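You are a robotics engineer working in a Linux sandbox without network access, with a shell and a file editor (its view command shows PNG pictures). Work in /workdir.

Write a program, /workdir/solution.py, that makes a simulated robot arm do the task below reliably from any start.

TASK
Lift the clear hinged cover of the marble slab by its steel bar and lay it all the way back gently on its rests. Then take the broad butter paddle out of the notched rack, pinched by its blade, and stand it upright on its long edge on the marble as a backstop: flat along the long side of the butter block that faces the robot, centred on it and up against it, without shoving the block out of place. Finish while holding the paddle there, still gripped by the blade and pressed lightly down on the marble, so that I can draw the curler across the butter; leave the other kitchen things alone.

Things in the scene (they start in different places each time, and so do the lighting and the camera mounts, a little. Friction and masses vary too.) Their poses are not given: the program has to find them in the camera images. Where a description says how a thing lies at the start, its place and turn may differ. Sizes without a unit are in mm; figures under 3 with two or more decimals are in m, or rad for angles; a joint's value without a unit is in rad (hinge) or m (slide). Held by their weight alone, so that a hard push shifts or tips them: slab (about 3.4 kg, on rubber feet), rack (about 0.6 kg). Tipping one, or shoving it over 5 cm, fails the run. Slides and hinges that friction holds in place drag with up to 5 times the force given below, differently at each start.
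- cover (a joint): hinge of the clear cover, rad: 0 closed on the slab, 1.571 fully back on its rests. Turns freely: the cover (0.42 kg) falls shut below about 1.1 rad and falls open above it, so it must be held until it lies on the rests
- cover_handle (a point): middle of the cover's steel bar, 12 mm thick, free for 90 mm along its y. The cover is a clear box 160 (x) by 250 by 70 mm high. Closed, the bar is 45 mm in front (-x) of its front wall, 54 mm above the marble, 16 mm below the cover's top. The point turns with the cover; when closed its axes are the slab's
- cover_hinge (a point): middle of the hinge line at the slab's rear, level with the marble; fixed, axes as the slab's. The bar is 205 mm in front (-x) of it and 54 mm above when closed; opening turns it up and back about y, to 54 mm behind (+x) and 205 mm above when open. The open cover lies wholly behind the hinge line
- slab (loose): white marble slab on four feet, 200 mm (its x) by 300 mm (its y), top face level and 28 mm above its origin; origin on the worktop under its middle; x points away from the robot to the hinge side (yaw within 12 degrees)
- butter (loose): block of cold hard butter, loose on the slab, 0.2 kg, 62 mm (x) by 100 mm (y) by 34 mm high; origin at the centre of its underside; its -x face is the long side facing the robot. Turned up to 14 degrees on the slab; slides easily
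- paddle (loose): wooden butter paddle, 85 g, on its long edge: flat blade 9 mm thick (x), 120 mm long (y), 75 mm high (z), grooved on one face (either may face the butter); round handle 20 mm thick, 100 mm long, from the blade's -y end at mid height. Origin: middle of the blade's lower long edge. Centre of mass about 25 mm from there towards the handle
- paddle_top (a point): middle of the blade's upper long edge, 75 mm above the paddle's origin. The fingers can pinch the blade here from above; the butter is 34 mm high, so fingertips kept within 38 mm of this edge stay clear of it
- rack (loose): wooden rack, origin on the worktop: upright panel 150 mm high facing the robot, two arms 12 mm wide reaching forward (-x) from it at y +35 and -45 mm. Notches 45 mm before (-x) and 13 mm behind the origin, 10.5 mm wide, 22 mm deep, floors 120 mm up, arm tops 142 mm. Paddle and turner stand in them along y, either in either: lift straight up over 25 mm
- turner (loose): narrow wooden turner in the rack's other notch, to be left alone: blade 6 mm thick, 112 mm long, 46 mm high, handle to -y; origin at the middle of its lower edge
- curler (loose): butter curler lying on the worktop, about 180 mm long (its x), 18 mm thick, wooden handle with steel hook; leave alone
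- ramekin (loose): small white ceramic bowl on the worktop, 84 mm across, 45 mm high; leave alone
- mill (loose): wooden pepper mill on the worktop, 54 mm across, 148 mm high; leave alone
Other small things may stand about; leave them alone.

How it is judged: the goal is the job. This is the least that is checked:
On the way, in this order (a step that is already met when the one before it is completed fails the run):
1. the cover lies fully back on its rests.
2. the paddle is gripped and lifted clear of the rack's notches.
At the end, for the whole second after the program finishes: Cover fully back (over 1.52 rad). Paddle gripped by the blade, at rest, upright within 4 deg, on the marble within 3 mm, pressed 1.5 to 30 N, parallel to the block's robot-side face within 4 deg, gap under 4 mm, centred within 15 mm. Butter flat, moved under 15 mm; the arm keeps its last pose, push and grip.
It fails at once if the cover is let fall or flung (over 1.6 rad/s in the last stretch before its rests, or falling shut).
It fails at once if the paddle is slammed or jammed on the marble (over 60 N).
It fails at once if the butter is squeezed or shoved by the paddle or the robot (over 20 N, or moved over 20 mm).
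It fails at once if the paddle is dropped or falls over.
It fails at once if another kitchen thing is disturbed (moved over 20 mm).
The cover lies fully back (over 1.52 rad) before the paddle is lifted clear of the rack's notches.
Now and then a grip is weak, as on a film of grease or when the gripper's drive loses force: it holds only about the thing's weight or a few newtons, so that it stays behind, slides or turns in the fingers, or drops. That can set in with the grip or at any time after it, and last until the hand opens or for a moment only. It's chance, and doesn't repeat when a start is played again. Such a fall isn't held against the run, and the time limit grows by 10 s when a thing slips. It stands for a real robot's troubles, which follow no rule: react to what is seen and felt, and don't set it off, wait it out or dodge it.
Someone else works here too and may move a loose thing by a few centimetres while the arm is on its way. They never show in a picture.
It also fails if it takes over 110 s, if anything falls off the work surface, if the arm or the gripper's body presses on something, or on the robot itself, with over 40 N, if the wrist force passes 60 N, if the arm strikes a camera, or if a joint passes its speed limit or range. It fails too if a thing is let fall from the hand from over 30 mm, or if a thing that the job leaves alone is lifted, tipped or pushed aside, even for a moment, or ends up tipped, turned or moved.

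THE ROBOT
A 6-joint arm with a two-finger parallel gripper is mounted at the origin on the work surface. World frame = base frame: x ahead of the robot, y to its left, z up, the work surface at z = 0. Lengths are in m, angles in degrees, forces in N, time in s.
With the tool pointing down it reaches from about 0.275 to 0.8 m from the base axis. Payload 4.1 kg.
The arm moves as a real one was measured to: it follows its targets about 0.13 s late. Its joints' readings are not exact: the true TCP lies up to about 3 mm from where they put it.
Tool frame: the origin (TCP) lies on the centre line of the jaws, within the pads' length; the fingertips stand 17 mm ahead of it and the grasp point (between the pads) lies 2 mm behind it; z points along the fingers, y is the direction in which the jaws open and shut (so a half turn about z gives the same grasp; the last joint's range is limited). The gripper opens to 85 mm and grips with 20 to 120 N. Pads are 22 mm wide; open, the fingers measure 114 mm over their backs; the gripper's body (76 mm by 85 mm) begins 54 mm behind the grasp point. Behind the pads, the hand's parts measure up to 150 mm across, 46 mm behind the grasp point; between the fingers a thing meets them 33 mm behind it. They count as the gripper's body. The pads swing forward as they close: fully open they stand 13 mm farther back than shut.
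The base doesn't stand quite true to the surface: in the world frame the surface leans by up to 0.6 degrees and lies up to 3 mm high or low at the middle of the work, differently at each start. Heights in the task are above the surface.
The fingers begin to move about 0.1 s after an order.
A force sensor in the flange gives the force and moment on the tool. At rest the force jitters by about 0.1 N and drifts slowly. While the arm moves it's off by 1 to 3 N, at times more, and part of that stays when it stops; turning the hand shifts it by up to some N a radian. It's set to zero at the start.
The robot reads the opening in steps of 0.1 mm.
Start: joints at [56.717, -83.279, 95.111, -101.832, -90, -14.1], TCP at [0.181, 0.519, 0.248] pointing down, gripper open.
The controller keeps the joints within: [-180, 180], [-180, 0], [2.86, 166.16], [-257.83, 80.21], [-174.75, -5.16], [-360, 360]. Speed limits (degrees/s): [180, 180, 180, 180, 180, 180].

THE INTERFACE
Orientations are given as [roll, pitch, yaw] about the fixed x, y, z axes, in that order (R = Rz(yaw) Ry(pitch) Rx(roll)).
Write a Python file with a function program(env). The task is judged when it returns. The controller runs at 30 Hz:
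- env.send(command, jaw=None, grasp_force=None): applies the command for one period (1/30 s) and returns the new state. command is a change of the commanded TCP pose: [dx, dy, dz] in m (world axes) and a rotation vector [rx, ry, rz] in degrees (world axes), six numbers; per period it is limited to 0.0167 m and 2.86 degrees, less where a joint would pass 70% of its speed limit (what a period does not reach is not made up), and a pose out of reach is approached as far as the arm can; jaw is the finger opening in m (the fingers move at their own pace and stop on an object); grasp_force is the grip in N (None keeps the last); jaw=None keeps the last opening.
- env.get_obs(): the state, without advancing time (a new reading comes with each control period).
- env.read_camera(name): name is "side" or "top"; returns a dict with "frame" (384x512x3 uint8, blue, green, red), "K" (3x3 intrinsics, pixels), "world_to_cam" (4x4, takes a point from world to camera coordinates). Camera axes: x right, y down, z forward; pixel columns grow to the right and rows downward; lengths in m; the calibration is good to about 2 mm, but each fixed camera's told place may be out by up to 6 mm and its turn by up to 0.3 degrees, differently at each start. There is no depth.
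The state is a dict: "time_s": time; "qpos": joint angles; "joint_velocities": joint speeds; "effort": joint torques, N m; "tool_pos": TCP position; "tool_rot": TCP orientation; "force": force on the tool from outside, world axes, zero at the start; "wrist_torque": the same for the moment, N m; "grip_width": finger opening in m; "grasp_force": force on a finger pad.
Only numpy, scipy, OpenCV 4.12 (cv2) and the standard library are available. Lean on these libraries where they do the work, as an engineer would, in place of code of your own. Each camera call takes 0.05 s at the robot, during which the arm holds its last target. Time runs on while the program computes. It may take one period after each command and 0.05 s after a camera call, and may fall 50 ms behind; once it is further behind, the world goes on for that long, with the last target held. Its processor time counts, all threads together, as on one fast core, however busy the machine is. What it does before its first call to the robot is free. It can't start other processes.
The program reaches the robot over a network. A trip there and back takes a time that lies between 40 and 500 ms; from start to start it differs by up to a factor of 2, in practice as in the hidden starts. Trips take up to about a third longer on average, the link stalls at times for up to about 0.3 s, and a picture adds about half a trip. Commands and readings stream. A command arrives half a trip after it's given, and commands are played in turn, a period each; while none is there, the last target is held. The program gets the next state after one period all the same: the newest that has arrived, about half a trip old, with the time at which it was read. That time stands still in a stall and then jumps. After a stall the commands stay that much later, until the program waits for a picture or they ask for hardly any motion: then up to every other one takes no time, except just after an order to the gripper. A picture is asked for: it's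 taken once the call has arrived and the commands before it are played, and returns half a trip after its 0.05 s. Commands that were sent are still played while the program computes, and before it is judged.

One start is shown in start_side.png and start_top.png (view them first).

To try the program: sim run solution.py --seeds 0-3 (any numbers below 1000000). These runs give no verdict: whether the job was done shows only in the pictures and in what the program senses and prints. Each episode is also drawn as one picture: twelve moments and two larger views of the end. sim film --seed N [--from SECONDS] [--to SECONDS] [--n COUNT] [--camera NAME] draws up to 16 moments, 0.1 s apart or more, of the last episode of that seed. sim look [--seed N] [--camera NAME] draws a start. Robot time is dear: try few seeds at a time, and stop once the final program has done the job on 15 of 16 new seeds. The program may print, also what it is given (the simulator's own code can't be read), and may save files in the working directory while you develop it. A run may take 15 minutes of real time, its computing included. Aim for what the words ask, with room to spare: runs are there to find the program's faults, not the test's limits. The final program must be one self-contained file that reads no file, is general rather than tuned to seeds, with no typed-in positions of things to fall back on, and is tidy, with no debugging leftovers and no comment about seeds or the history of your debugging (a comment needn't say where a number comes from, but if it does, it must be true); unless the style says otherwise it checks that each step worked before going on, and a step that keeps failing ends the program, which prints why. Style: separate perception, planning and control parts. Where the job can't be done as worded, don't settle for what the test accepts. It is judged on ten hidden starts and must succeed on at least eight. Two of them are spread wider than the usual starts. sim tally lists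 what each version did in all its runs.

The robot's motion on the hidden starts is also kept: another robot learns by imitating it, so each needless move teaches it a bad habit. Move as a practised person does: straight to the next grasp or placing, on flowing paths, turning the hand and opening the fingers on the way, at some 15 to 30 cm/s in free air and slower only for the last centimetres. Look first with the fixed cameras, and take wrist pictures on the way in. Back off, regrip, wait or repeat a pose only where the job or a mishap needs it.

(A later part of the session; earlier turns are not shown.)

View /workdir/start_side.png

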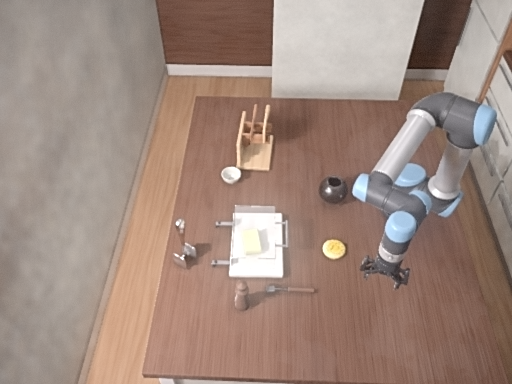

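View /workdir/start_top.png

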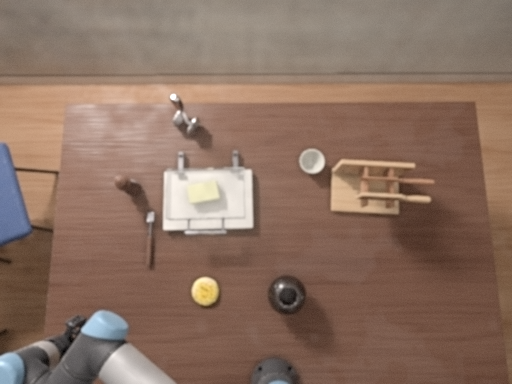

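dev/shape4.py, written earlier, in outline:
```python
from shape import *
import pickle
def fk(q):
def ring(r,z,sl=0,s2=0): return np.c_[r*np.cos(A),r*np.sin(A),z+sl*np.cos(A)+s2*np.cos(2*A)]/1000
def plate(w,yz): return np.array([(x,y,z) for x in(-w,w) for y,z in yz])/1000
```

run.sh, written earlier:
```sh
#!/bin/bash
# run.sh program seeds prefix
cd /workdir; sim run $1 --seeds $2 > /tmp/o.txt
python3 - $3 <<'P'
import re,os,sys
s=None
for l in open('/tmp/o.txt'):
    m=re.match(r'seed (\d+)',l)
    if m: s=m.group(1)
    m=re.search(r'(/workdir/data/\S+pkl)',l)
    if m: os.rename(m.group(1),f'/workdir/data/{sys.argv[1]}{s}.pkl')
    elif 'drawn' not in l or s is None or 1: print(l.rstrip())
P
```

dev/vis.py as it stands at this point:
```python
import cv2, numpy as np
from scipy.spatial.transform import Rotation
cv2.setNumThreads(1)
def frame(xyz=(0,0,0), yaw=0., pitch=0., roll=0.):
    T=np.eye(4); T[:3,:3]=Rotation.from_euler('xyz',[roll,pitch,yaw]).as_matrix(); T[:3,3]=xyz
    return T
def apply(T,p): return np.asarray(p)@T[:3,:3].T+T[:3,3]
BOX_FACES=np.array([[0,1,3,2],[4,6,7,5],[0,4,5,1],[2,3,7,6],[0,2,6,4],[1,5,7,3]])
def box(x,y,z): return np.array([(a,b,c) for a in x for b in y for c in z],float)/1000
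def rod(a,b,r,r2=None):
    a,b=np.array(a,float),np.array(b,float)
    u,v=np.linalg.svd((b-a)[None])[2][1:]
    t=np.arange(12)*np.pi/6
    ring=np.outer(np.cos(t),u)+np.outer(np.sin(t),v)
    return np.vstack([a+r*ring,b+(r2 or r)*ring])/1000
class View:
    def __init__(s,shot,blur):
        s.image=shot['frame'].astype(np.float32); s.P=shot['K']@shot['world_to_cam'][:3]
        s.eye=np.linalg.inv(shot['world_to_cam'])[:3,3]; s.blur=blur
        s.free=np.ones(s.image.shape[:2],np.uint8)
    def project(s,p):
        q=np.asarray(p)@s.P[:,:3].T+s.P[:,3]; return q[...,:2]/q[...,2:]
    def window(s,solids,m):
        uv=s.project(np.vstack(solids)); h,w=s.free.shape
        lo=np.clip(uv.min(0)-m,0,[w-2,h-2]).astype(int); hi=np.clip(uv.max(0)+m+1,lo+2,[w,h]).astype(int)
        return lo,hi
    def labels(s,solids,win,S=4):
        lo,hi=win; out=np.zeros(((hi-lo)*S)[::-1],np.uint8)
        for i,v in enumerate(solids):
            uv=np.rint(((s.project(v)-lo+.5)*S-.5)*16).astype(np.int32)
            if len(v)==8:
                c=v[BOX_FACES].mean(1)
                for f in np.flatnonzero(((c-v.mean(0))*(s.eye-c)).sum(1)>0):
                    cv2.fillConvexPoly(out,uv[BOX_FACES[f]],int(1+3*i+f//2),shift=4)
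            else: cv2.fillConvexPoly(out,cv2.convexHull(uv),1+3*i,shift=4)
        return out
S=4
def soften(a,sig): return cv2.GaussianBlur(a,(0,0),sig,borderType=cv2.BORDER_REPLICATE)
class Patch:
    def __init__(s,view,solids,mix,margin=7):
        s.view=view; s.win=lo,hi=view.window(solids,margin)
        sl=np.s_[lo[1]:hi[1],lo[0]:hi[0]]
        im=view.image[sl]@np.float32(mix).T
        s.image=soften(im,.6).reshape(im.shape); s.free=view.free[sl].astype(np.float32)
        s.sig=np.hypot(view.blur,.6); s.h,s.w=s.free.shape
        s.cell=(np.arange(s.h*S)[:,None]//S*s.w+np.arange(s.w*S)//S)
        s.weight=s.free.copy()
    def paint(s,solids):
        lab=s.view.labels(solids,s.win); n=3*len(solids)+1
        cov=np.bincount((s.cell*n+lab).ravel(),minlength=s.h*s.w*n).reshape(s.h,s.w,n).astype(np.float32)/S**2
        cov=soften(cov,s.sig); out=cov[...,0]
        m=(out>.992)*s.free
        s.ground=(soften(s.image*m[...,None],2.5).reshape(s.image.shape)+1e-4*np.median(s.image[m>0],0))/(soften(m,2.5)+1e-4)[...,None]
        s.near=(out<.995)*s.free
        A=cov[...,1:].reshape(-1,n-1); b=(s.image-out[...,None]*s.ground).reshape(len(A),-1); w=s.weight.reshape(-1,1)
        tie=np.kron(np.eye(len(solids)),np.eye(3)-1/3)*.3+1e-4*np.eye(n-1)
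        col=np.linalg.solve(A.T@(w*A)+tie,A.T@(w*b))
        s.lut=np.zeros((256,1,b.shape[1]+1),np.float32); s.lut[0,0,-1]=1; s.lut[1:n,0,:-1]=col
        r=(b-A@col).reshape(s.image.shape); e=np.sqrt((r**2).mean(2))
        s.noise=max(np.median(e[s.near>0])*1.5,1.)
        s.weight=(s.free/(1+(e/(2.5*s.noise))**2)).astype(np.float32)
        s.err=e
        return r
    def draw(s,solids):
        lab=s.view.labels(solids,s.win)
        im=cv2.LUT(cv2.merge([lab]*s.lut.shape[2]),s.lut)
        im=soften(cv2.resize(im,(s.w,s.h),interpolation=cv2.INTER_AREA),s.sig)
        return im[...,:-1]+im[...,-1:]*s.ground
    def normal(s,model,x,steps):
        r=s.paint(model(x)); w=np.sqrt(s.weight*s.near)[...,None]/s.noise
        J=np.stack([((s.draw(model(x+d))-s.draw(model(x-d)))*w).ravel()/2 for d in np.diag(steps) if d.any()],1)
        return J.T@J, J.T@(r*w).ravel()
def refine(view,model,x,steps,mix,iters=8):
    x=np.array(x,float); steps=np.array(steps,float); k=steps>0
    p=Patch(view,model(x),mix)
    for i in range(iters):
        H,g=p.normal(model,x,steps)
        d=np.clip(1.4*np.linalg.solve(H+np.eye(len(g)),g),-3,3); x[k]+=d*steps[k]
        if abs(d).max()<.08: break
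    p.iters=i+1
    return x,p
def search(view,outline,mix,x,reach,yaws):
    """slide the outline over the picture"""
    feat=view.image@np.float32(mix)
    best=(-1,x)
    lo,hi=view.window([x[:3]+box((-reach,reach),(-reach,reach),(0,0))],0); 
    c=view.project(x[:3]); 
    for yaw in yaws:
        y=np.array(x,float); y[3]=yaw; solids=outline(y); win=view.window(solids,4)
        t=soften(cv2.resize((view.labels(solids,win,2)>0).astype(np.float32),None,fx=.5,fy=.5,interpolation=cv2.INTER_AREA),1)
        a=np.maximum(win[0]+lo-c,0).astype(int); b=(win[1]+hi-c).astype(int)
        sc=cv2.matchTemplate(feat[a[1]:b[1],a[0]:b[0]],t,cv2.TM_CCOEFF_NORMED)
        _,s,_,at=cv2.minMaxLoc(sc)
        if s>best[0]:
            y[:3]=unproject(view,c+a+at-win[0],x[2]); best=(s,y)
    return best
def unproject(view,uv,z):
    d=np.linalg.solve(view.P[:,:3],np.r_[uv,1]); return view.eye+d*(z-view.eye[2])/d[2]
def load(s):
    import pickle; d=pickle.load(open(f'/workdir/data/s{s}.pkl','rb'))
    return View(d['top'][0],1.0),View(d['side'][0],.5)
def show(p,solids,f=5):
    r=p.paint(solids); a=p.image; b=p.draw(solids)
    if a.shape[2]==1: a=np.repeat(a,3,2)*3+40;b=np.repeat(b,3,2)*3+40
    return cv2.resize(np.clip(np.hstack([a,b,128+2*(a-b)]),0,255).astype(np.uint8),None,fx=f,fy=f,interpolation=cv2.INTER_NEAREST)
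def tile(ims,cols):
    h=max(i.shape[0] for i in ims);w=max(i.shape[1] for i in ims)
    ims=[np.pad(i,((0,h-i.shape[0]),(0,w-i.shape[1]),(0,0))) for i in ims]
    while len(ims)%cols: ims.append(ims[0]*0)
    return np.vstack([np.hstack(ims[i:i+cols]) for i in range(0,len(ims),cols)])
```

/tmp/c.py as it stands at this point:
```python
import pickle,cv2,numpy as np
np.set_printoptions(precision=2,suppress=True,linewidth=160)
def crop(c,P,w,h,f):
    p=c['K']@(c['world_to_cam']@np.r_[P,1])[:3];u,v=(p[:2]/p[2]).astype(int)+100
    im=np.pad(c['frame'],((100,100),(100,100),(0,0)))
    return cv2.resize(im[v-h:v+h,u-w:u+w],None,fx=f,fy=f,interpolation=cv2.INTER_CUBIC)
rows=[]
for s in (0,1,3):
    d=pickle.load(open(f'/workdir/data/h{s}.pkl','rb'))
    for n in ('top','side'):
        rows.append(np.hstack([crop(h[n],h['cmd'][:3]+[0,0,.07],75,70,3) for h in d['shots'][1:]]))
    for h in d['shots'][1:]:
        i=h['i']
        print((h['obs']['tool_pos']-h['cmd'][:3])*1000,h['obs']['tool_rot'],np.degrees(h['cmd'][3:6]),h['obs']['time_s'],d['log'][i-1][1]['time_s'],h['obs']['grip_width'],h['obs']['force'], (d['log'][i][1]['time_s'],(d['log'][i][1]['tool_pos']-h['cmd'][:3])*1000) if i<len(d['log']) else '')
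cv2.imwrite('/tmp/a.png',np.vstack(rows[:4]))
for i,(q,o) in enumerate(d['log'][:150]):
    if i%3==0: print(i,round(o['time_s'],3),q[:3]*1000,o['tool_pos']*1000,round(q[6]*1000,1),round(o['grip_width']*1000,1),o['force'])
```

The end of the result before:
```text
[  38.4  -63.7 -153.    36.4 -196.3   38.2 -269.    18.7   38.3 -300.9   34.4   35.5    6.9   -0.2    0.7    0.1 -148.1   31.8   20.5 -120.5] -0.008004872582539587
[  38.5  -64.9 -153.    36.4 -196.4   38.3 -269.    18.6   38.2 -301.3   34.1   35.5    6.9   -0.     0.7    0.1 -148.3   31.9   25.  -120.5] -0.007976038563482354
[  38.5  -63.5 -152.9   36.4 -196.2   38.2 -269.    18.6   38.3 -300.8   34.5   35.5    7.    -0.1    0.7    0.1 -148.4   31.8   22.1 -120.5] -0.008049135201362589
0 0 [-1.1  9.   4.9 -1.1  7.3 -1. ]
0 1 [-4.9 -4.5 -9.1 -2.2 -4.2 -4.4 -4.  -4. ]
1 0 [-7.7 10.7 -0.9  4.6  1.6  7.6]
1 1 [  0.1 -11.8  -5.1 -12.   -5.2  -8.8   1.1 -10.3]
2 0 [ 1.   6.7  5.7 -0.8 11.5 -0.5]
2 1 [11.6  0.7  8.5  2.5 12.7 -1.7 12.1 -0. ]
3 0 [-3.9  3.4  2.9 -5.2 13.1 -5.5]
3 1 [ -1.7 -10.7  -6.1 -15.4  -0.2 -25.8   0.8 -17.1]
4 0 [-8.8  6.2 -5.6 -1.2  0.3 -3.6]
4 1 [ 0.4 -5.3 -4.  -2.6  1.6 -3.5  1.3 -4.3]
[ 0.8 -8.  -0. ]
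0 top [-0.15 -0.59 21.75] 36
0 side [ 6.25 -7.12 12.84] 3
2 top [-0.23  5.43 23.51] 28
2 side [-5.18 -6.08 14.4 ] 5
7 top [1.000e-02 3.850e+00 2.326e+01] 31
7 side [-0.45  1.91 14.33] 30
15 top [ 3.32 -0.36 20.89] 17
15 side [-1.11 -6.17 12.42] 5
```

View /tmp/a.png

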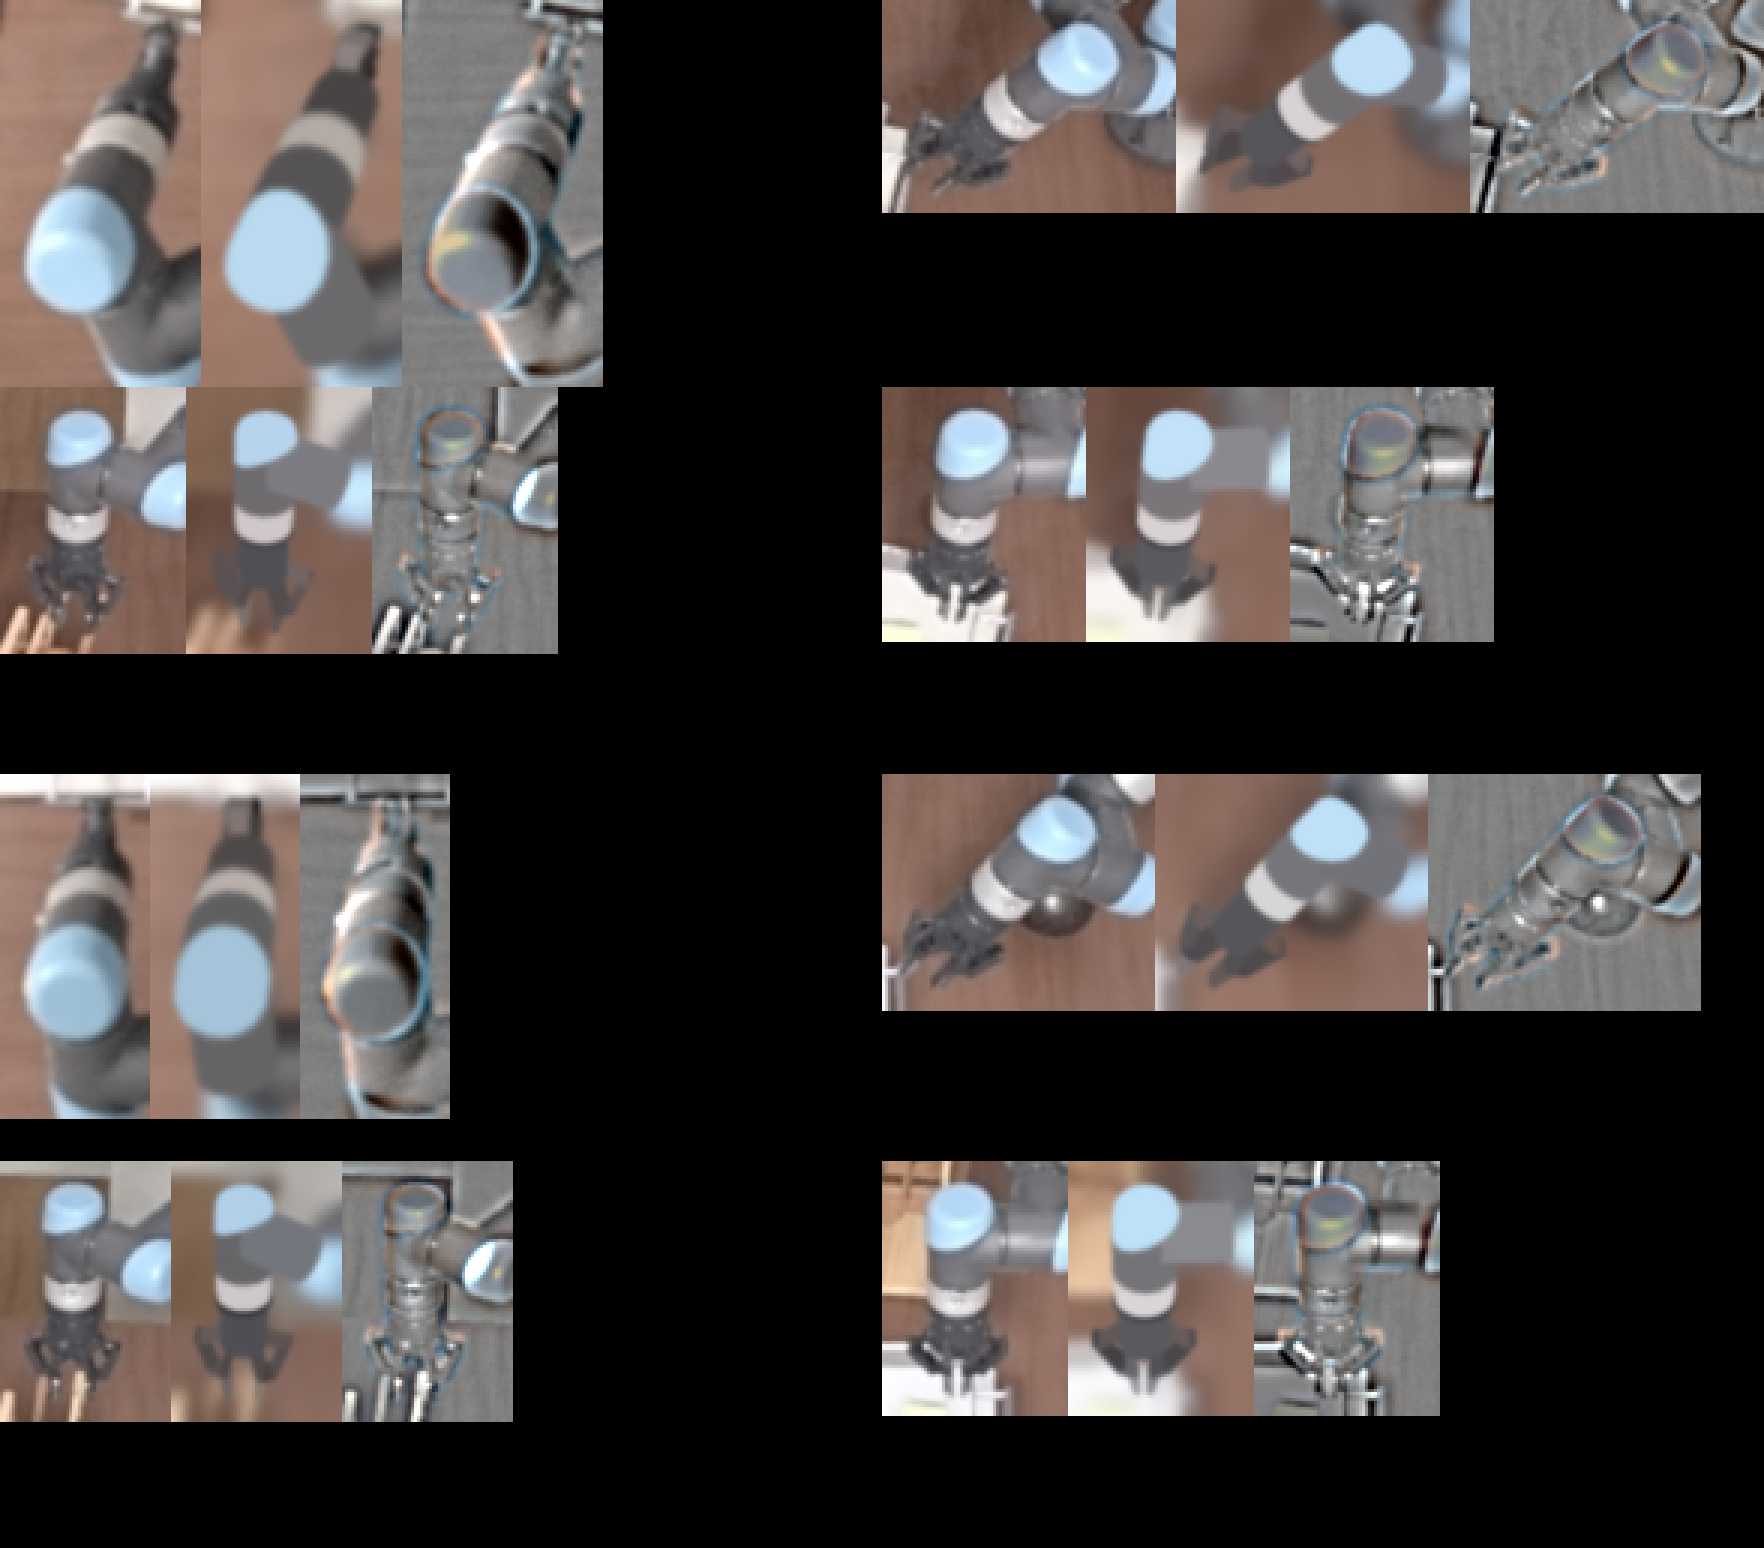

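```bash
cd /workdir/dev; cat > shape5.py <<'E'
from shape4 import *
g=np.array([38,-135,-161,36.3,-204.5,38.2,-277,18.5,38.3,-309,34.3,35.5])
def wrist(o,g):
    rb,zw,zb1,rr,zr1,rh,zc,sl,rc,zt,rt,rl=g
    T=np.eye(4);T[:3,:3]=Rotation.from_euler('xyz',o['tool_rot'],degrees=True).as_matrix();T[:3,3]=o['tool_pos']
    F=fk(o['qpos']);u=F[3][:3,3]-F[4][:3,3];u/=np.linalg.norm(u)
    W=T.copy();W[:3,0]=u;W[:3,1]=np.cross(T[:3,2],u)
    return [apply(W,p) for p in[np.vstack([ring(rb,zb1),ring(rb,zw)]),np.vstack([ring(rr,zb1),ring(rr,zr1)]),rod((20,0,-256.7),(80,0,-256.7),rl),np.vstack([ring(rh,zr1),ring(rh,zc)]),np.vstack([ring(rc,zc,-sl),ring(rc-1,zt+8),ring(rt,zt)])]]
D=[]
for s in range(20):
    d=pickle.load(open(f'../data/s{s}.pkl','rb'));D.append((s,'start',1,View(d['side'][0],.5),d['obs']))
for s in range(5):
    for i,h in enumerate(pickle.load(open(f'../data/h{s}.pkl','rb'))['shots'][1:]):
        D+=[(s,i,0,View(h['top'],1),h['obs']),(s,i,1,View(h['side'],.5),h['obs'])]
raw=[d[3].image.copy() for d in D]
for mode in ('rgb','br','norm'):
  X=[];ims=[]
  for (s,i,c,v,o),im in zip(D,raw):
    v.image=im;H=wrist(o,g);p0=H[1].mean(0)
    sc,x=search(v,lambda x:[H[-1]+x[:3]-p0],(1,0,-1),np.r_[p0,0],35,[0])
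    mix=np.eye(3) if mode=='rgb' else [(1,0,-1)]
    if mode=='norm': b=soften(im,.5);v.image=b*250/(b.sum(2,keepdims=True)+30)
    m=lambda x:[h+x[:3]-p0 for h in H]
    x,p=refine(v,m,x,[.0015,.0015,0,0],mix,12);X.append((v.project(x[:3])-v.project(p0))*np.linalg.norm(p0-v.eye)/(364,494)[c]*1000)
  print(mode,np.mean(X[:20],0),np.std(X[:20],0))
  for cam in (0,1):
    M=np.array([[x for d,x in zip(D,X) if d[0]==s and d[2]==cam] for s in range(5)])
    print((M-M.mean(1,keepdims=True)).reshape(5,-1),M.mean(1).ravel())
E
OPENBLAS_NUM_THREADS=1 python3 shape5.py
```

```text
rgb [-3.7 -2. ] [5.1 4.5]
[[-3.9 -0.7  0.7  2.1  3.2 -1.4]
 [-1.9  1.5 -1.3  1.4  3.2 -2.9]
 [-2.9  0.1 -0.7  1.8  3.6 -1.8]
 [-4.8  2.1 -0.1  1.9  4.9 -4. ]
 [-3.4 -1.6 -2.1  3.2  5.6 -1.6]] [-2.  -4.2 -9.2  2.4 -1.7 -6.   1.4 -1.9 -1.7  5.5]
[[-1.4 -1.6  0.2  0.2  1.3  1.8 -0.2 -0.4]
 [-2.9 -0.7  0.2 -0.4  2.6  0.3  0.   0.8]
 [-0.9 -0.1 -0.2  0.7  0.7 -0.2  0.5 -0.4]
 [-1.9  2.3  0.6  0.7  1.4 -2.3 -0.1 -0.7]
 [-1.4 -2.2  0.8  0.4  0.2  1.7  0.4  0.2]] [  4.1   2.8  -1.1  -4.4 -12.8   4.9   0.7  -6.3  -1.6   2.2]
br [-3.3 -2. ] [4.6 4.5]
[[-3.7 -1.3  0.4  2.2  3.3 -0.9]
 [-1.9 -1.4 -2.1  2.3  4.  -0.9]
 [-2.4 -1.  -0.3  1.8  2.8 -0.9]
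 [-2.3 -0.   0.1  1.5  2.2 -1.5]
 [-1.9 -3.2 -2.   4.   3.9 -0.8]] [-1.  -3.4 -8.4  4.4 -1.7 -4.8  2.1  0.2 -1.7  6.6]
[[-2.  -2.6  0.7 -0.1  1.4  2.9 -0.1 -0.2]
 [-2.2 -1.3  0.3 -0.3  2.1  2.  -0.2 -0.3]
 [-1.  -1.4 -0.5  0.1  0.4  1.6  1.  -0.2]
 [-1.7  1.3  0.2  0.5  0.9 -0.9  0.6 -0.9]
 [-1.3 -3.5  0.4 -0.1  0.6  3.5  0.3  0.1]] [  3.8   2.7  -0.1  -2.8 -12.4   5.9   1.   -6.2  -1.7   3.4]
norm [-3.4 -0.5] [4.5 5.1]
[[-4.9 -1.6  1.3  1.6  3.5  0. ]
 [-2.7 -2.5 -2.6  2.1  5.4  0.4]
 [-3.9 -1.4  0.6  1.2  3.2  0.3]
 [-2.9 -0.8  0.4  1.3  2.5 -0.6]
 [-1.9 -4.1 -2.3  4.7  4.1 -0.5]] [-0.9 -3.5 -8.2  5.8 -1.2 -4.8  2.8  0.6 -1.6  7. ]
[[-2.   2.1 -0.  -0.7  1.9  1.4  0.2 -2.7]
 [-3.1  3.   0.9 -4.1  3.3  3.6 -1.1 -2.5]
 [ 0.7 -2.7 -2.   0.3 -0.5  2.9  1.8 -0.5]
 [-0.4  1.7 -1.8  0.7  1.  -1.   1.1 -1.5]
 [-1.1 -2.3 -1.3 -0.8  1.2  4.6  1.2 -1.6]] [  2.4   3.3  -0.3  -1.1 -12.9   5.1   0.4  -7.2  -2.4   4.6]
```

```bash
cd /workdir; cat > solution.py <<'E'
"""Open the slab's cover, then hold the butter paddle upright against the butter.

Perception fits simple solid models to the pictures. The top camera gives the layout. Just
before each contact one side picture shows both the wrist and the target, so that the errors
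of the camera's and the arm's calibration cancel. Heights are finally found by touch.

A thing's pose is [x, y, z, yaw]; the hand's is [x, y, z, tilt, yaw, jaw]. Units are m, rad, N
and s, except that the solid models are written in mm.
"""
from collections import deque

import cv2
import numpy as np
from scipy.spatial.transform import Rotation

cv2.setNumThreads(1)

MARBLE = 0.028                          # top of the slab above the worktop
HINGE = np.array([0.090, 0.0, MARBLE])  # in the slab's frame
BAR = np.array([-0.205, 0.0, 0.054])    # from the hinge, cover closed
COVER_OPEN = np.pi / 2
BAR_THICKNESS = 0.012
NOTCHES = (-0.045, 0.013)               # x in the rack's frame
NOTCH_FLOOR = 0.120
BLADE_THICKNESS = 0.009
BLADE_HEIGHT = 0.075
BUTTER_DEPTH = 0.062
FINGERTIP = 0.017                       # ahead of the TCP
DOWN = Rotation.from_euler("xyz", [180, 0, 90], degrees=True)  # jaws open along x


class Failure(Exception):
    """A step did not work; the message says why."""


def frame(origin=(0, 0, 0), yaw=0.0, pitch=0.0, roll=0.0):
    T = np.eye(4)
    T[:3, :3] = Rotation.from_euler("xyz", [roll, pitch, yaw]).as_matrix()
    T[:3, 3] = origin
    return T


def frame_of(pose):
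    return frame(pose[:3], pose[3])


def apply(T, points):
    return np.asarray(points) @ T[:3, :3].T + T[:3, 3]


def tool_rotation(state):
    return Rotation.from_euler("xyz", state["tool_rot"], degrees=True)


# ---------------------------------------------------------------------------------------------
# Perception: solid models (lists of convex solids, in drawing order)
# ---------------------------------------------------------------------------------------------

def box(x, y, z):
    return np.array([(a, b, c) for a in x for b in y for c in z], float) / 1000


def ring(radius, z, slant=0.0):
    a = np.arange(16) * np.pi / 8
    return np.c_[radius * np.cos(a), radius * np.sin(a), z + slant * np.cos(a)] / 1000


def rod(start, end, radius, end_radius=None):
    across = np.linalg.svd(np.subtract([end], [start]))[2][1:]
    ends = ((start, radius), (end, end_radius or radius))
    return np.vstack([np.divide(p, 1000) + ring(r, 0)[:, :2] @ across for p, r in ends])


def placed(T, solids):
    return [apply(T, solid) for solid in solids]


BOX_FACES = np.array([[0, 1, 3, 2], [4, 6, 7, 5], [0, 4, 5, 1],
                      [2, 3, 7, 6], [0, 2, 6, 4], [1, 5, 7, 3]])
SLAB = [box((-100, 100), (-150, 150), (11.5, 28))]
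RESTS = [box((100, 170), (y - 8.4, y + 8.4), (15, 21)) for y in (-95.4, 95.4)]
LID = [box((-160, 0), (-125, 125), (69, 70))]
HANDLE = [rod((-205, -55, 54), (-160, -55, 54), 4), rod((-205, 55, 54), (-160, 55, 54), 4),
          rod((-205, -64, 54), (-205, 64, 54), 6)]
BUTTER = [box((-31, 31), (-50, 50), (0, 34))]
RACK = [box((-73.8, 68.8), (-112, 112), (0, 13.4)), box((54.2, 68.8), (-113.5, 113.5), (13.4, 150)),
        box((-69, 54.2), (-51, -39), (95, 142)), box((-69, 54.2), (29, 41), (95, 142))]
TURNER = [rod((0, -56, 21), (0, -169, 21), 6.6), box((-3, 3), (-56, 56), (0, 46))]
PADDLE = [rod((0, -96, 37.5), (0, -154, 37.5), 9), rod((0, -60, 37.5), (0, -96, 37.5), 6, 9),
          box((-4.5, 4.5), (-60, 60), (0, 75))]
# Tool z, with x along the link to the previous joint: coupling, flange, link, housing, blue cap.
WRIST = [rod((0, 0, -135), (0, 0, -161), 38), rod((0, 0, -161), (0, 0, -204.5), 36.3),
         rod((20, 0, -256.7), (80, 0, -256.7), 35.5), rod((0, 0, -204.5), (0, 0, -277), 38.2),
         np.vstack([ring(38.3, -277, -18.5), ring(37.3, -301), ring(34.3, -309)])]


def slab_model(pose):
    hinge = frame_of(pose) @ frame(HINGE)
    return (placed(frame_of(pose), RESTS) + placed(hinge, LID)
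            + placed(frame_of(pose), SLAB) + placed(hinge, HANDLE))


def paddle_in_rack(x, notch):
    """x is the rack's pose, then the paddle's shift and lean, then the turner's shift."""
    return frame_of(x) @ frame((NOTCHES[notch], x[4], NOTCH_FLOOR), pitch=x[5])


def rack_model(x, notch):
    turner = frame_of(x) @ frame((NOTCHES[1 - notch], x[6], NOTCH_FLOOR))
    return (placed(frame_of(x), RACK) + placed(turner, TURNER)
            + placed(paddle_in_rack(x, notch), PADDLE))


def rigid(solids):
    return lambda pose: placed(frame_of(pose), solids)


def tool_frame(state):
    T = frame(state["tool_pos"])
    T[:3, :3] = tool_rotation(state).as_matrix()
    return T


def wrist_model(state):
    return placed(tool_frame(state) @ frame(yaw=-np.pi / 2 - np.radians(state["qpos"][5])), WRIST)


def gripper_outline(state):
    half = state["grip_width"] * 500
    solids = [box((-30, 30), (-42, 42), (-140, -65))]
    for side in (-1, 1):
        solids += [box((-11, 11), (side * half, side * (half + 12)), (-30, 17)),
                   box((-16, 16), (side * half, side * (half + 36)), (-60, -20)),
                   box((-16, 16), (side * 20, side * 66), (-95, -50))]
    return placed(tool_frame(state), solids)


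# ---------------------------------------------------------------------------------------------
# Perception: fitting a model to a picture
# ---------------------------------------------------------------------------------------------

COLOUR = np.eye(3)          # weights on blue, green, red
WHITE = [(1, 0, 0)]
WOOD = [(-1, 1, 0)]
YELLOW = [(-1, 0.5, 0.5)]
BLUE = [(1, 0, -1)]
LENS_BLUR = {"top": 1.0, "side": 0.5}  # pixels
FINE = 4                               # subpixels to a pixel when a model is drawn


def soften(image, sigma):
    blurred = cv2.GaussianBlur(image, (0, 0), sigma, borderType=cv2.BORDER_REPLICATE)
    return blurred.reshape(image.shape)


class View:
    """One picture, its projection, and which of its pixels are not covered by the hand."""

    def __init__(self, name, shot):
        self.image = shot["frame"].astype(np.float32)
        self.P = shot["K"] @ shot["world_to_cam"][:3]
        self.eye = np.linalg.inv(shot["world_to_cam"])[:3, 3]
        self.blur = LENS_BLUR[name]
        self.size = np.array(self.image.shape[1::-1])
        self.free = np.ones(self.image.shape[:2], np.float32)

    def project(self, points):
        q = np.asarray(points) @ self.P[:, :3].T + self.P[:, 3]
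        return q[..., :2] / q[..., 2:]

    def point_at(self, pixel, z):
        ray = np.linalg.solve(self.P[:, :3], np.r_[pixel, 1])
        return self.eye + ray * (z - self.eye[2]) / ray[2]

    def shift(self, pixels):
        self.P[:2] += np.outer(pixels, self.P[2])

    def hide(self, solids):
        covered = np.uint8(self.labels(solids, (np.zeros(2, int), self.size), 1) > 0)
        self.free[cv2.dilate(covered, np.ones((3, 3), np.uint8)) > 0] = 0

    def window(self, solids, margin):
        pixels = self.project(np.vstack(solids))
        lo = np.clip(pixels.min(0) - margin, 0, self.size - 2).astype(int)
        return lo, np.clip(pixels.max(0) + margin + 1, lo + 2, self.size).astype(int)

    def labels(self, solids, window, fine=FINE):
        """Draw the solids, with a label for each visible box face and each rounded solid."""
        lo, hi = window
        out = np.zeros(((hi - lo) * fine)[::-1], np.uint8)
        for i, solid in enumerate(solids):
            pixels = np.rint(((self.project(solid) - lo + 0.5) * fine - 0.5) * 16).astype(np.int32)
            if len(solid) > 8:
                cv2.fillConvexPoly(out, cv2.convexHull(pixels), 1 + 3 * i, shift=4)
                continue
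            centres = solid[BOX_FACES].mean(1)
            facing = ((centres - solid.mean(0)) * (self.eye - centres)).sum(1) > 0
            for f in np.flatnonzero(facing):
                cv2.fillConvexPoly(out, pixels[BOX_FACES[f]], int(1 + 3 * i + f // 2), shift=4)
        return out


class Patch:
    """The pixels around a model, explained as flat-coloured faces on a smooth background."""

    def __init__(self, view, solids, mix, margin=7):
        self.view = view
        self.window = lo, hi = view.window(solids, margin)
        area = np.s_[lo[1]:hi[1], lo[0]:hi[0]]
        self.image = soften(view.image[area] @ np.float32(mix).T, 0.6)
        self.free = self.weight = view.free[area]
        self.sigma = np.hypot(view.blur, 0.6)
        h, w = self.free.shape
        self.cell = np.arange(h * FINE)[:, None] // FINE * w + np.arange(w * FINE) // FINE

    def explain(self, solids):
        """Estimate the face colours and the background; return what is left unexplained."""
        h, w = self.free.shape
        n = 3 * len(solids) + 1
        counts = np.bincount((self.cell * n + self.view.labels(solids, self.window)).ravel(),
                             minlength=h * w * n)
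        cover = soften(counts.reshape(h, w, n).astype(np.float32) / FINE ** 2, self.sigma)
        outside = cover[..., :1]
        clear = (outside > 0.992) * self.free[..., None]
        self.ground = ((soften(self.image * clear, 2.5) + 1e-4 * self.image.mean((0, 1)))
                       / (soften(clear, 2.5) + 1e-4))
        self.near = (outside[..., 0] < 0.995) & (self.free > 0)
        if self.near.sum() < 20:
            raise Failure("the thing looked for is out of the camera's sight")
        A = cover[..., 1:].reshape(h * w, -1)
        b = (self.image - outside * self.ground).reshape(h * w, -1)
        weight = self.weight.reshape(-1, 1)
        # A face that is barely visible takes the colour of its solid's other faces.
        alike = 0.3 * np.kron(np.eye(len(solids)), np.eye(3) - 1 / 3) + 1e-4 * np.eye(n - 1)
        colours = np.float32(np.linalg.solve(A.T @ (weight * A) + alike, A.T @ (weight * b)))
        self.palette = np.zeros((256, 1, b.shape[1] + 1), np.float32)
        self.palette[0, 0, -1] = 1
        self.palette[1:n, 0, :-1] = colours
        residual = (b - A @ colours).reshape(self.image.shape)
        error = np.sqrt((residual ** 2).mean(2))
        self.noise = max(1.5 * float(np.median(error[self.near])), 1.0)
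        self.weight = self.free / (1 + (error / (2.5 * self.noise)) ** 2)
        return residual

    def misfit(self, solids):
        self.weight = self.free
        return float((self.explain(solids) ** 2 * self.free[..., None]).sum())

    def draw(self, solids):
        labels = self.view.labels(solids, self.window)
        fine = cv2.LUT(cv2.merge([labels] * self.palette.shape[2]), self.palette)
        image = soften(cv2.resize(fine, self.free.shape[::-1], interpolation=cv2.INTER_AREA),
                       self.sigma)
        return image[..., :-1] + image[..., -1:] * self.ground


def refine(view, model, x, steps, mix, spread=np.inf, rounds=7):
    """Gauss-Newton fit of the parameters that have a step; spread is how far each is from 0."""
    x, steps = np.array(x, float), np.array(steps, float)
    free = steps > 0
    prior = 20 * (steps / spread)[free] ** 2
    patch = Patch(view, model(x), mix)
    move = np.inf
    for _ in range(rounds):
        residual = patch.explain(model(x))
        if move > 0.5:
            slopes = [(patch.draw(model(x + d)) - patch.draw(model(x - d))) / 2
                      for d in np.diag(steps)[free]]
        weight = np.sqrt(patch.weight * patch.near)[..., None] / patch.noise
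        J = np.stack([(slope * weight).ravel() for slope in slopes], 1)
        pull = J.T @ (residual * weight).ravel() - prior * x[free] / steps[free]
        # The colours soak up part of any offset, so the step is lengthened.
        change = np.clip(1.3 * np.linalg.solve(J.T @ J + np.diag(prior + 1), pull), -3, 3)
        x[free] += change * steps[free]
        move = np.abs(change).max()
        if move < 0.08:
            break
    return x


def search(view, model, pose, mix, reach, turns=(0,)):
    """Slide the model's outline over the picture within reach (m) and turns (degrees)."""
    feature = view.image @ np.float32(mix[0])
    centre = view.project(pose[:3])
    span = box((-reach, reach), (-reach, reach), (0, 0)) * 1000
    lo, hi = view.window([pose[:3] + span], 0)
    best_score, best = -1.0, pose
    for turn in np.radians(turns):
        trial = np.array(pose, float)
        trial[3] += turn
        window = view.window(model(trial), 4)
        outline = np.float32(view.labels(model(trial), window, 2) > 0)
        outline = soften(cv2.resize(outline, None, fx=0.5, fy=0.5, interpolation=cv2.INTER_AREA), 1)
        a = np.maximum(window[0] + lo - centre - 1, 0).astype(int)
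        b = (window[1] + hi - centre + 1).astype(int)
        area = np.s_[a[1]:b[1], a[0]:b[0]]
        seen = np.where(view.free[area] > 0, feature[area], np.median(feature[area]))
        _, score, _, at = cv2.minMaxLoc(cv2.matchTemplate(seen, outline, cv2.TM_CCOEFF_NORMED))
        if score > best_score:
            trial[:3] = view.point_at(centre + a + at - window[0], pose[2])
            best_score, best = score, trial
    return best_score, best


def find(name, view, model, pose, mix, reach, turns=(0,), least=0.5):
    score, pose = search(view, model, pose, mix, reach, turns)
    if score < least:
        raise Failure(f"cannot see the {name} (match {score:.2f})")
    return pose


# ---------------------------------------------------------------------------------------------
# Perception: the things of this task
# ---------------------------------------------------------------------------------------------

WORKSPACE = np.array([0.55, 0.0, 0.0, 0.0])  # middle of the arm's reach: searches start here
MOVED = 0.07                                 # how far from its last place a thing is sought


def survey(view):
    """Rough poses of the slab and the rack, and the paddle's notch, from the top picture."""
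    poses = []
    for name, solids, mix in (("slab", SLAB, WHITE), ("rack", RACK[:2], WOOD)):
        pose = find(name, view, rigid(solids), WORKSPACE, mix, 0.45, range(-24, 25, 8), 0.4)
        poses.append(find(name, view, rigid(solids), pose, mix, 0.05, range(-6, 7, 2)))
    slab, rack = poses
    rack = np.r_[refine(view, rigid(RACK), rack, [0.0015, 0.0015, 0, 0.015], COLOUR, rounds=3),
                 0, 0, 0]
    return slab, rack, paddle_notch(view, rack)


def paddle_notch(view, rack):
    """Of the two handles that stick out of the rack, the paddle's is the paler and thicker."""
    paleness = []
    for x in NOTCHES:
        grid = np.stack(np.meshgrid(x + np.linspace(-0.015, 0.015, 11),
                                    np.linspace(-0.135, -0.105, 7), NOTCH_FLOOR + 0.035), -1)
        pixels = np.float32(view.project(apply(frame_of(rack), grid[:, :, 0])))
        profile = cv2.remap(view.image, pixels, None, cv2.INTER_LINEAR).mean(0)
        paleness.append(np.sort(profile[:, 1] - profile[:, 0])[-4:].mean())
    return int(np.argmax(paleness))


def align_to_hand(view, state):
    """Shift the projection until the wrist appears where the arm says it is."""
    wrist = wrist_model(state)
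    flange = wrist[1].mean(0)
    wrist = [solid - flange for solid in wrist]
    pose = find("wrist", view, rigid(wrist[-1:]), np.r_[flange, 0], BLUE, 0.035)
    pose = refine(view, rigid(wrist), pose, [0.0015, 0.0015, 0, 0], COLOUR)
    view.shift(view.project(pose[:3]) - view.project(flange))
    view.hide(gripper_outline(state) + wrist_model(state))


def locate_slab(view, last):
    pose = find("slab", view, rigid(SLAB), last, WHITE, MOVED, range(-12, 13, 2))
    return refine(view, slab_model, pose, [0.0015, 0.0015, 0, 0.012], WHITE)


def locate_rack(view, last, notch):
    def model(x):
        return rack_model(x, notch)

    pose = find("rack", view, rigid(RACK[:2]), last[:4], WOOD, MOVED, range(-15, 16, 3), 0.4)
    x = refine(view, model, np.r_[pose, 0, 0, 0], [0.0015, 0.0015, 0, 0.015, 0, 0, 0], COLOUR,
               rounds=3)
    return refine(view, model, x, [0.0015, 0.0015, 0, 0.015, 0.003, 0.03, 0], COLOUR,
                  [np.inf] * 4 + [0.008, 0.015, np.inf], rounds=4)


def locate_butter(view, slab):
    middle = slab + [0, 0, MARBLE, 0]
    pose = find("butter", view, rigid(BUTTER), middle, YELLOW, 0.09, range(-30, 31, 5))
    return refine(view, rigid(BUTTER), pose, [0.0015, 0.0015, 0, 0.03], YELLOW)


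def cover_open_score(view, slab):
    def handle(pose):
        return placed(frame_of(pose) @ frame(HINGE, pitch=COVER_OPEN), HANDLE)

    return search(view, handle, slab, WHITE, 0.012)[0]


# ---------------------------------------------------------------------------------------------
# Planning: hand poses and routes. A route is a list of (hand pose, speed to it).
# ---------------------------------------------------------------------------------------------

PERIOD = 1 / 30
TRAVEL, APPROACH, CREEP = 0.27, 0.11, 0.04  # m/s
TURN_RATE, JAW_RATE = 1.0, 0.10             # rad/s, m/s
JAW_READY = 0.036
PINCH = np.array([0.0, -0.022, BLADE_HEIGHT - 0.030 + FINGERTIP])  # TCP in the paddle's frame
OVER_BUTTER = 0.048                         # height of the blade's edge while the butter is seen
STANDOFF = 0.020
NUDGE = 0.0015                              # aimed past the butter's face, to close the gap
SKIM = 0.008                                # height of the blade's edge as it meets the butter


def hand(point, tilt, yaw, jaw):
    return np.r_[point, tilt, yaw, jaw]


def hand_rotation(pose):
    """Positive tilt swings the fingertips away from the robot."""
    return Rotation.from_euler("yz", [-pose[3], pose[4]]) * DOWN


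def backed(pose, distance):
    return np.r_[pose[:3] - hand_rotation(pose).apply([0, 0, distance]), pose[3:]]


def with_jaw(pose, jaw):
    return np.r_[pose[:5], jaw]


def trajectory(start, route, blend=0.45):
    """Hand poses for each period: the route at its speeds, its corners and ends rounded."""
    poses = np.array([start] + [pose for pose, _ in route])
    legs = np.abs(np.diff(poses, axis=0))
    durations = np.max([np.linalg.norm(legs[:, :3], axis=1) / [speed for _, speed in route],
                        legs[:, 3:5].max(1) / TURN_RATE, legs[:, 5] / JAW_RATE], 0)
    times = np.r_[0, np.cumsum(durations + 1e-6)]
    window = np.hanning(round(blend / PERIOD) + 2)[1:-1]
    ticks = np.arange(2 - len(window), np.ceil(times[-1] / PERIOD) + len(window)) * PERIOD
    return np.stack([np.convolve(np.interp(ticks, times, column), window / window.sum(), "valid")
                     for column in poses.T], 1)


def on_bar(slab, angle, jaw):
    """The hand at the bar for a cover angle. It leans forward, so that a finger is under the
    bar, as far as the elbow has room for."""
    hinge = frame_of(slab) @ frame(HINGE)
    room = np.linalg.norm(apply(hinge, BAR)[:2]) - 0.24
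    first = np.clip(np.arcsin(np.clip(room / 0.32, 0, 1)), np.radians(15), np.radians(35))
    tilt = np.interp(angle, [0, COVER_OPEN], [first, np.radians(20)])
    return hand(apply(hinge @ frame(pitch=angle), BAR), tilt, slab[3], jaw)


def route_to_bar(slab):
    grasp = on_bar(slab, 0, JAW_READY)
    return [(backed(grasp, 0.12), TRAVEL), (backed(grasp, 0.06), TRAVEL)]


def route_onto_bar(slab):
    grasp = on_bar(slab, 0, JAW_READY)
    return [(backed(grasp, 0.035), APPROACH), (with_jaw(grasp, 0.028), APPROACH)]


def route_cover_swing(slab):
    """Swing the pinched bar back to just short of the rests."""
    return [(on_bar(slab, angle, 0), np.interp(angle, [0, 0.2, 1.25, 1.5], [0.07, 0.19, 0.19, 0.05]))
            for angle in np.linspace(0.04, COVER_OPEN - 0.035, 39)]


def route_cover_landing(slab):
    """The cover leans on the far finger, which lowers it onto the rests as the jaws ease open."""
    return [(on_bar(slab, COVER_OPEN, 0.030), 0.017)]


def route_off_bar(pose):
    return [(with_jaw(backed(pose, 0.055), JAW_READY), 0.18)]


def on_blade(paddle, jaw):
    """The hand upright at the pinch point of the paddle whose frame is given."""
    return hand(apply(paddle, PINCH), 0, np.arctan2(-paddle[0, 1], paddle[1, 1]), jaw)


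def route_to_blade(paddle):
    grasp = on_blade(paddle, JAW_READY)
    return [(backed(grasp, 0.095), TRAVEL), (backed(grasp, 0.065), TRAVEL)]


def route_onto_blade(paddle):
    grasp = on_blade(paddle, JAW_READY)
    return [(backed(grasp, 0.042), APPROACH), (with_jaw(grasp, 0.024), APPROACH)]


def at_butter(butter, gap, height):
    """The hand that holds the blade at this gap from the butter and height above the marble."""
    offset = (-(BUTTER_DEPTH + BLADE_THICKNESS) / 2 - gap, 0, height)
    return on_blade(frame_of(butter) @ frame(offset), 0)


def route_carry(start, slab, rack, butter):
    """Up out of the notches, round the open cover, and down once the handle is past the rack."""
    lifted = backed(start, 0.065)
    goal = at_butter(butter, STANDOFF, OVER_BUTTER)
    route = [(backed(start, 0.025), APPROACH), (lifted, 0.16)]
    to_slab = np.linalg.inv(frame_of(slab))
    a, b = apply(to_slab, [lifted[:3], goal[:3]])
    corner = np.array([HINGE[0] - 0.045, -0.240, a[2]])
    if np.interp(corner[1], [a[1], b[1]], [a[0], b[0]]) > corner[0]:
        corner[1] = max(corner[1], a[1])
        route.append((np.r_[apply(frame_of(slab), corner), 0, slab[3], 0], TRAVEL))
    last = route[-1][0]
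    a, b = apply(np.linalg.inv(frame_of(rack)), [last[:3], goal[:3]])
    share = np.interp(0.27, [a[1], b[1]], [0, 1]) if a[1] < b[1] else 1
    clear = last + max(share, 0.3) * (goal - last)
    clear[2] = lifted[2]
    return route + [(clear, TRAVEL), (goal, 0.22)]


def route_to_butter(butter):
    return [(at_butter(butter, 0.012, OVER_BUTTER - 0.006), APPROACH),
            (at_butter(butter, 0.007, SKIM + 0.004), APPROACH),
            (at_butter(butter, -NUDGE, SKIM), 0.025)]


# ---------------------------------------------------------------------------------------------
# Control
# ---------------------------------------------------------------------------------------------

class Arm:
    """Streams hand poses to the robot and keeps its latest readings."""

    def __init__(self, env):
        self.env = env
        self.state = env.get_obs()
        yaw, pitch, _ = (tool_rotation(self.state) * DOWN.inv()).as_euler("ZYX")
        self.pose = hand(self.state["tool_pos"], -pitch, yaw, self.state["grip_width"])
        self.grip = 20.0
        self.recent = deque([self.state], maxlen=5)

    def step(self, pose):
        turn = (hand_rotation(pose) * hand_rotation(self.pose).inv()).as_rotvec(degrees=True)
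        self.state = self.env.send(np.r_[pose[:3] - self.pose[:3], turn], jaw=float(pose[5]),
                                   grasp_force=self.grip)
        self.pose = np.array(pose)
        self.recent.append(self.state)

    def mean(self, key):
        return np.mean([state[key] for state in self.recent], 0)

    def follow(self, route, blend=0.45, until=None):
        """Run a route; False if the until() condition cut it short."""
        for pose in trajectory(self.pose, route, blend):
            self.step(pose)
            if until and until():
                return False
        return True

    def wait(self, done, seconds):
        for _ in range(round(seconds / PERIOD)):
            if done():
                return True
            self.step(self.pose)
        return done()

    def still(self):
        positions = np.array([state["tool_pos"] for state in self.recent])
        return np.abs(positions - self.pose[:3]).max() < 0.0001

    def pinch(self, thickness, force):
        """Close gently; True if the fingers stopped on something of that thickness."""
        self.grip = force
        self.follow([(with_jaw(self.pose, 0), CREEP)], blend=0.2)
        self.wait(lambda: self.state["grip_width"] < thickness + 0.002
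                  and self.state["grasp_force"] > 0.5 * force, 1.2)
        return self.holds(thickness)

    def holds(self, thickness):
        return abs(self.state["grip_width"] - thickness) < 0.004

    def look(self):
        """A side picture, its projection corrected by the wrist that it shows."""
        view = View("side", self.env.read_camera("side"))
        self.step(self.pose)
        state = dict(self.state, tool_pos=self.pose[:3],
                     tool_rot=hand_rotation(self.pose).as_euler("xyz", degrees=True))
        align_to_hand(view, state)
        return view

    def press_down(self, force, depth):
        """Sink until the support pushes back; the target never leads the readings by much."""
        zero = self.mean("force")[2]
        floor = self.pose[2] - depth
        while self.state["force"][2] - zero < force:
            if self.pose[2] < floor:
                return False
            pose = self.pose.copy()
            pose[2] = min(pose[2], max(pose[2] - 0.008 * PERIOD, self.state["tool_pos"][2] - 0.0015))
            self.step(pose)
        return True


def program(env):
    arm = Arm(env)
    slab, rack, notch = survey(View("top", env.read_camera("top")))
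    print(slab, rack, notch)
    arm.follow(route_to_bar(slab))
    slab = locate_slab(arm.look(), slab)
    print(slab)
    arm.follow(route_onto_bar(slab))
    print(arm.pinch(BAR_THICKNESS, 20))
    arm.follow(route_cover_swing(slab), 0.35)
    arm.pose[5] = BAR_THICKNESS - 0.001
    arm.follow(route_cover_landing(slab), 0.2)
    arm.follow(route_off_bar(arm.pose) + route_to_blade(paddle_in_rack(rack, notch)))
    view = arm.look()
    rack = locate_rack(view, rack, notch)
    butter = locate_butter(view, slab)
    print(rack, butter, cover_open_score(view, slab))
    arm.follow(route_onto_blade(paddle_in_rack(rack, notch)))
    print(arm.pinch(BLADE_THICKNESS, 50))
    arm.follow(route_carry(arm.pose, slab, rack, butter))
    view = arm.look()
    view.hide(placed(frame(arm.pose[:3], arm.pose[4]) @ frame(-PINCH), PADDLE))
    butter = locate_butter(view, slab)
    print(butter)
    arm.follow(route_to_butter(butter))
    print(arm.press_down(4, 0.02))
    arm.wait(lambda: False, 1)
    arm.look()
E
cat > dev/wrap.py <<'E'

_program = program
def program(env):
    import pickle, os, time
    np.set_printoptions(precision=4, suppress=True, linewidth=160)
    log, shots = [], []
    class Env:
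        def get_obs(s): return env.get_obs()
        def send(s, c, jaw=None, grasp_force=None):
            o = env.send(c, jaw=jaw, grasp_force=grasp_force); log.append((np.array(c), jaw, o)); return o
        def read_camera(s, n):
            r = env.read_camera(n); shots.append((n, len(log), r)); return r
    o0 = env.get_obs()
    try: _program(Env())
    finally:
        fn = '/workdir/data/run_%d.pkl' % os.getpid()
        pickle.dump(dict(log=log, shots=shots, o0=o0), open(fn, 'wb')); print(fn)
E
cat > dev/go.sh <<'E'
#!/bin/bash
cd /workdir; cat solution.py dev/wrap.py > logged.py; dev/run.sh logged.py $1 r
E
chmod +x dev/go.sh
cat > dev/t1.py <<'E'
import sys,pickle,time;sys.path.insert(0,'/workdir')
from solution import *
import shape4
np.set_printoptions(precision=1,suppress=True,linewidth=170)
N=[1,0,1,0,0,1,1,0,0,1,0,0,1,1,0,0,0,0,0,0]
def mm(x): return np.r_[x[:2]*1000,np.degrees(x[3])]
for s in range(20):
    d=pickle.load(open(f'/workdir/data/s{s}.pkl','rb'));t=time.process_time()
    sl,r,n=survey(View('top',d['top'][0]));print(s,mm(sl),mm(r),n==N[s],round(time.process_time()-t,2))
    if s<5:
        for i,h in enumerate(pickle.load(open(f'/workdir/data/h{s}.pkl','rb'))['shots'][1:]):
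            o=h['obs'];F=shape4.fk(o['qpos']);u=(F[3][:3,3]-F[4][:3,3])*10;w=wrist_model(o);v=w[2][16:].mean(0)-w[2][:16].mean(0)
            t=time.process_time();view=View('side',h['side']);align_to_hand(view,o);T=[time.process_time()]
            a=locate_slab(view,sl);T+=[time.process_time()];b=locate_rack(view,r,n);T+=[time.process_time()];c=locate_butter(view,sl);T+=[time.process_time()]
            print('   ',round(u@v/.06,2),mm(a),mm(b),b[4]*1000//1,np.degrees(b[5:6]),mm(c),np.diff([t]+T)*1000,round(cover_open_score(view,a),2))
E
cd dev; OPENBLAS_NUM_THREADS=1 python3 t1.py
```

```text
0 [489.  183.6 -12. ] [ 656.8 -138.1  -11. ] True 0.2
    -0.0 [482.  179.1 -10.9] [ 650.6 -139.4  -11. ] 1.0 [-0.8] [505.5 195.3  -5.4] [ 62.2 155.9 122.   17.5] 0.16
    -0.0 [482.2 179.2 -10.8] [ 650.7 -139.4  -11. ] -1.0 [-0.6] [505.  195.1  -6.1] [ 30.4 108.2 130.9  12.9] 0.17
    0.0 [482.2 180.2 -10.8] [ 650.5 -138.2  -11. ] 1.0 [-0.8] [505.6 196.   -5.6] [ 29.6 121.6 149.1  14.8] 0.16
1 [485.2 282.1  12. ] [ 563.1 -297.9   -2.2] True 0.32
    0.0 [482.6 270.2  10.2] [ 561.7 -302.8   -2.3] 3.0 [0.7] [489.9 276.5   9. ] [ 84.5 187.5 241.4  35.4] 0.11
    -0.0 [486.2 269.5  10.3] [ 566.4 -298.5   -2.2] -1.0 [0.7] [493.9 274.8   7.8] [ 40.6 133.9 110.6  21.3] 0.08
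    -0.0 [482.6 276.8  10.3] [ 563.1 -303.2   -2.2] 3.0 [0.7] [491.6 276.    8.3] [ 26.9 119.9 144.9  17. ] 0.1
2 [539.5 201.3 -10. ] [ 568.7 -172.7   -8.7] True 0.18
    -0.0 [529.4 198.2  -9.6] [ 559.3 -172.8   -8.9] 1.0 [-0.7] [546.6 209.3 -21.1] [ 33.2 101.4 108.   17.9] -0.04
    -0.0 [531.2 201.7  -9.5] [ 561.  -168.3   -8.9] -1.0 [-0.5] [549.2 213.1 -20.8] [ 23.3 101.8 104.5  15.8] -0.01
    -0.0 [530.8 200.5  -9.4] [ 562.7 -169.7  -10.8] -19.0 [-2.] [548.7 212.4 -21.2] [ 25.8 127.  174.8  18.3] -0.02
3 [603.3 185.9   2. ] [ 629.5 -242.9   -2.5] True 0.17
    -0.0 [603.5 189.4   1.7] [ 628.8 -237.9   -2.7] 0.0 [-1.] [605.8 187.   -7.8] [ 32.1 101.7 118.8  14.3] 0.03
    -0.0 [603.5 192.5   1.6] [ 628.8 -234.1   -2.7] -2.0 [-0.9] [606.1 191.   -7.8] [ 28.  104.2 122.6  12.8] 0.04
    -0.0 [602.1 185.7   1.6] [ 650.9 -324.6    5.3] -2.0 [-0.4] [603.9 182.9  -8.1] [ 24.6 120.2 118.4  14.9] 0.03
4 [527.7  88.4 -10. ] [ 570.3 -335.    -3.3] True 0.18
    -0.0 [527.9  85.5  -9.4] [ 576.1 -337.2   -3.1] 2.0 [0.5] [542.7  80.  -17.7] [ 35.2  95.4 108.6  17.2] 0.05
    -0.0 [528.7  85.1  -9.3] [ 577.  -337.9   -3.1] 1.0 [0.8] [543.4  79.3 -17.3] [ 25.4  93.1 106.1  16. ] 0.04
    -0.0 [527.   81.7  -9.3] [ 575.3 -342.1   -3.1] 1.0 [0.3] [542.   74.8 -18.5] [ 31.6 112.5  94.2  14.7] 0.05
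5 [546.8 255.5  -6. ] [ 477.1 -321.5   -7.5] True 0.18
6 [480.9 222.3  -4. ] [ 647.6 -200.6    3.7] True 0.17
7 [489.9 280.2  -6. ] [ 455.4 -193.8   -6.4] True 0.18
8 [595.7 149.1   8. ] [ 581.1 -185.8   -6.9] True 0.17
9 [598.8 222.6   6. ] [ 441.  -337.2  -10.3] True 0.17
10 [549.4 167.2  -8. ] [ 585.9 -160.8   -5.8] True 0.16
11 [509.2 262.2 -10. ] [ 508.5 -165.2   -2.1] True 0.18
12 [584.1 204.2  -8. ] [ 494.5 -220.5   -2.2] True 0.17
13 [605.7 180.8  -6. ] [ 545.3 -340.3    2.7] True 0.18
14 [597.1 110.4  10. ] [ 629.3 -204.4   -9.8] True 0.17
15 [544.  166.2 -10. ] [ 479.9 -346.6    3.2] True 0.17
16 [576.  191.3  -4. ] [ 619.2 -147.1    0.7] False 0.18
17 [589.6 162.   -4. ] [ 511.4 -260.2   -0.8] True 0.18
18 [588.2 228.7 -10. ] [ 474.6 -233.1    1.4] True 0.18
19 [546.2  87.9 -10. ] [ 630.  -252.9   -3.7] True 0.17
```

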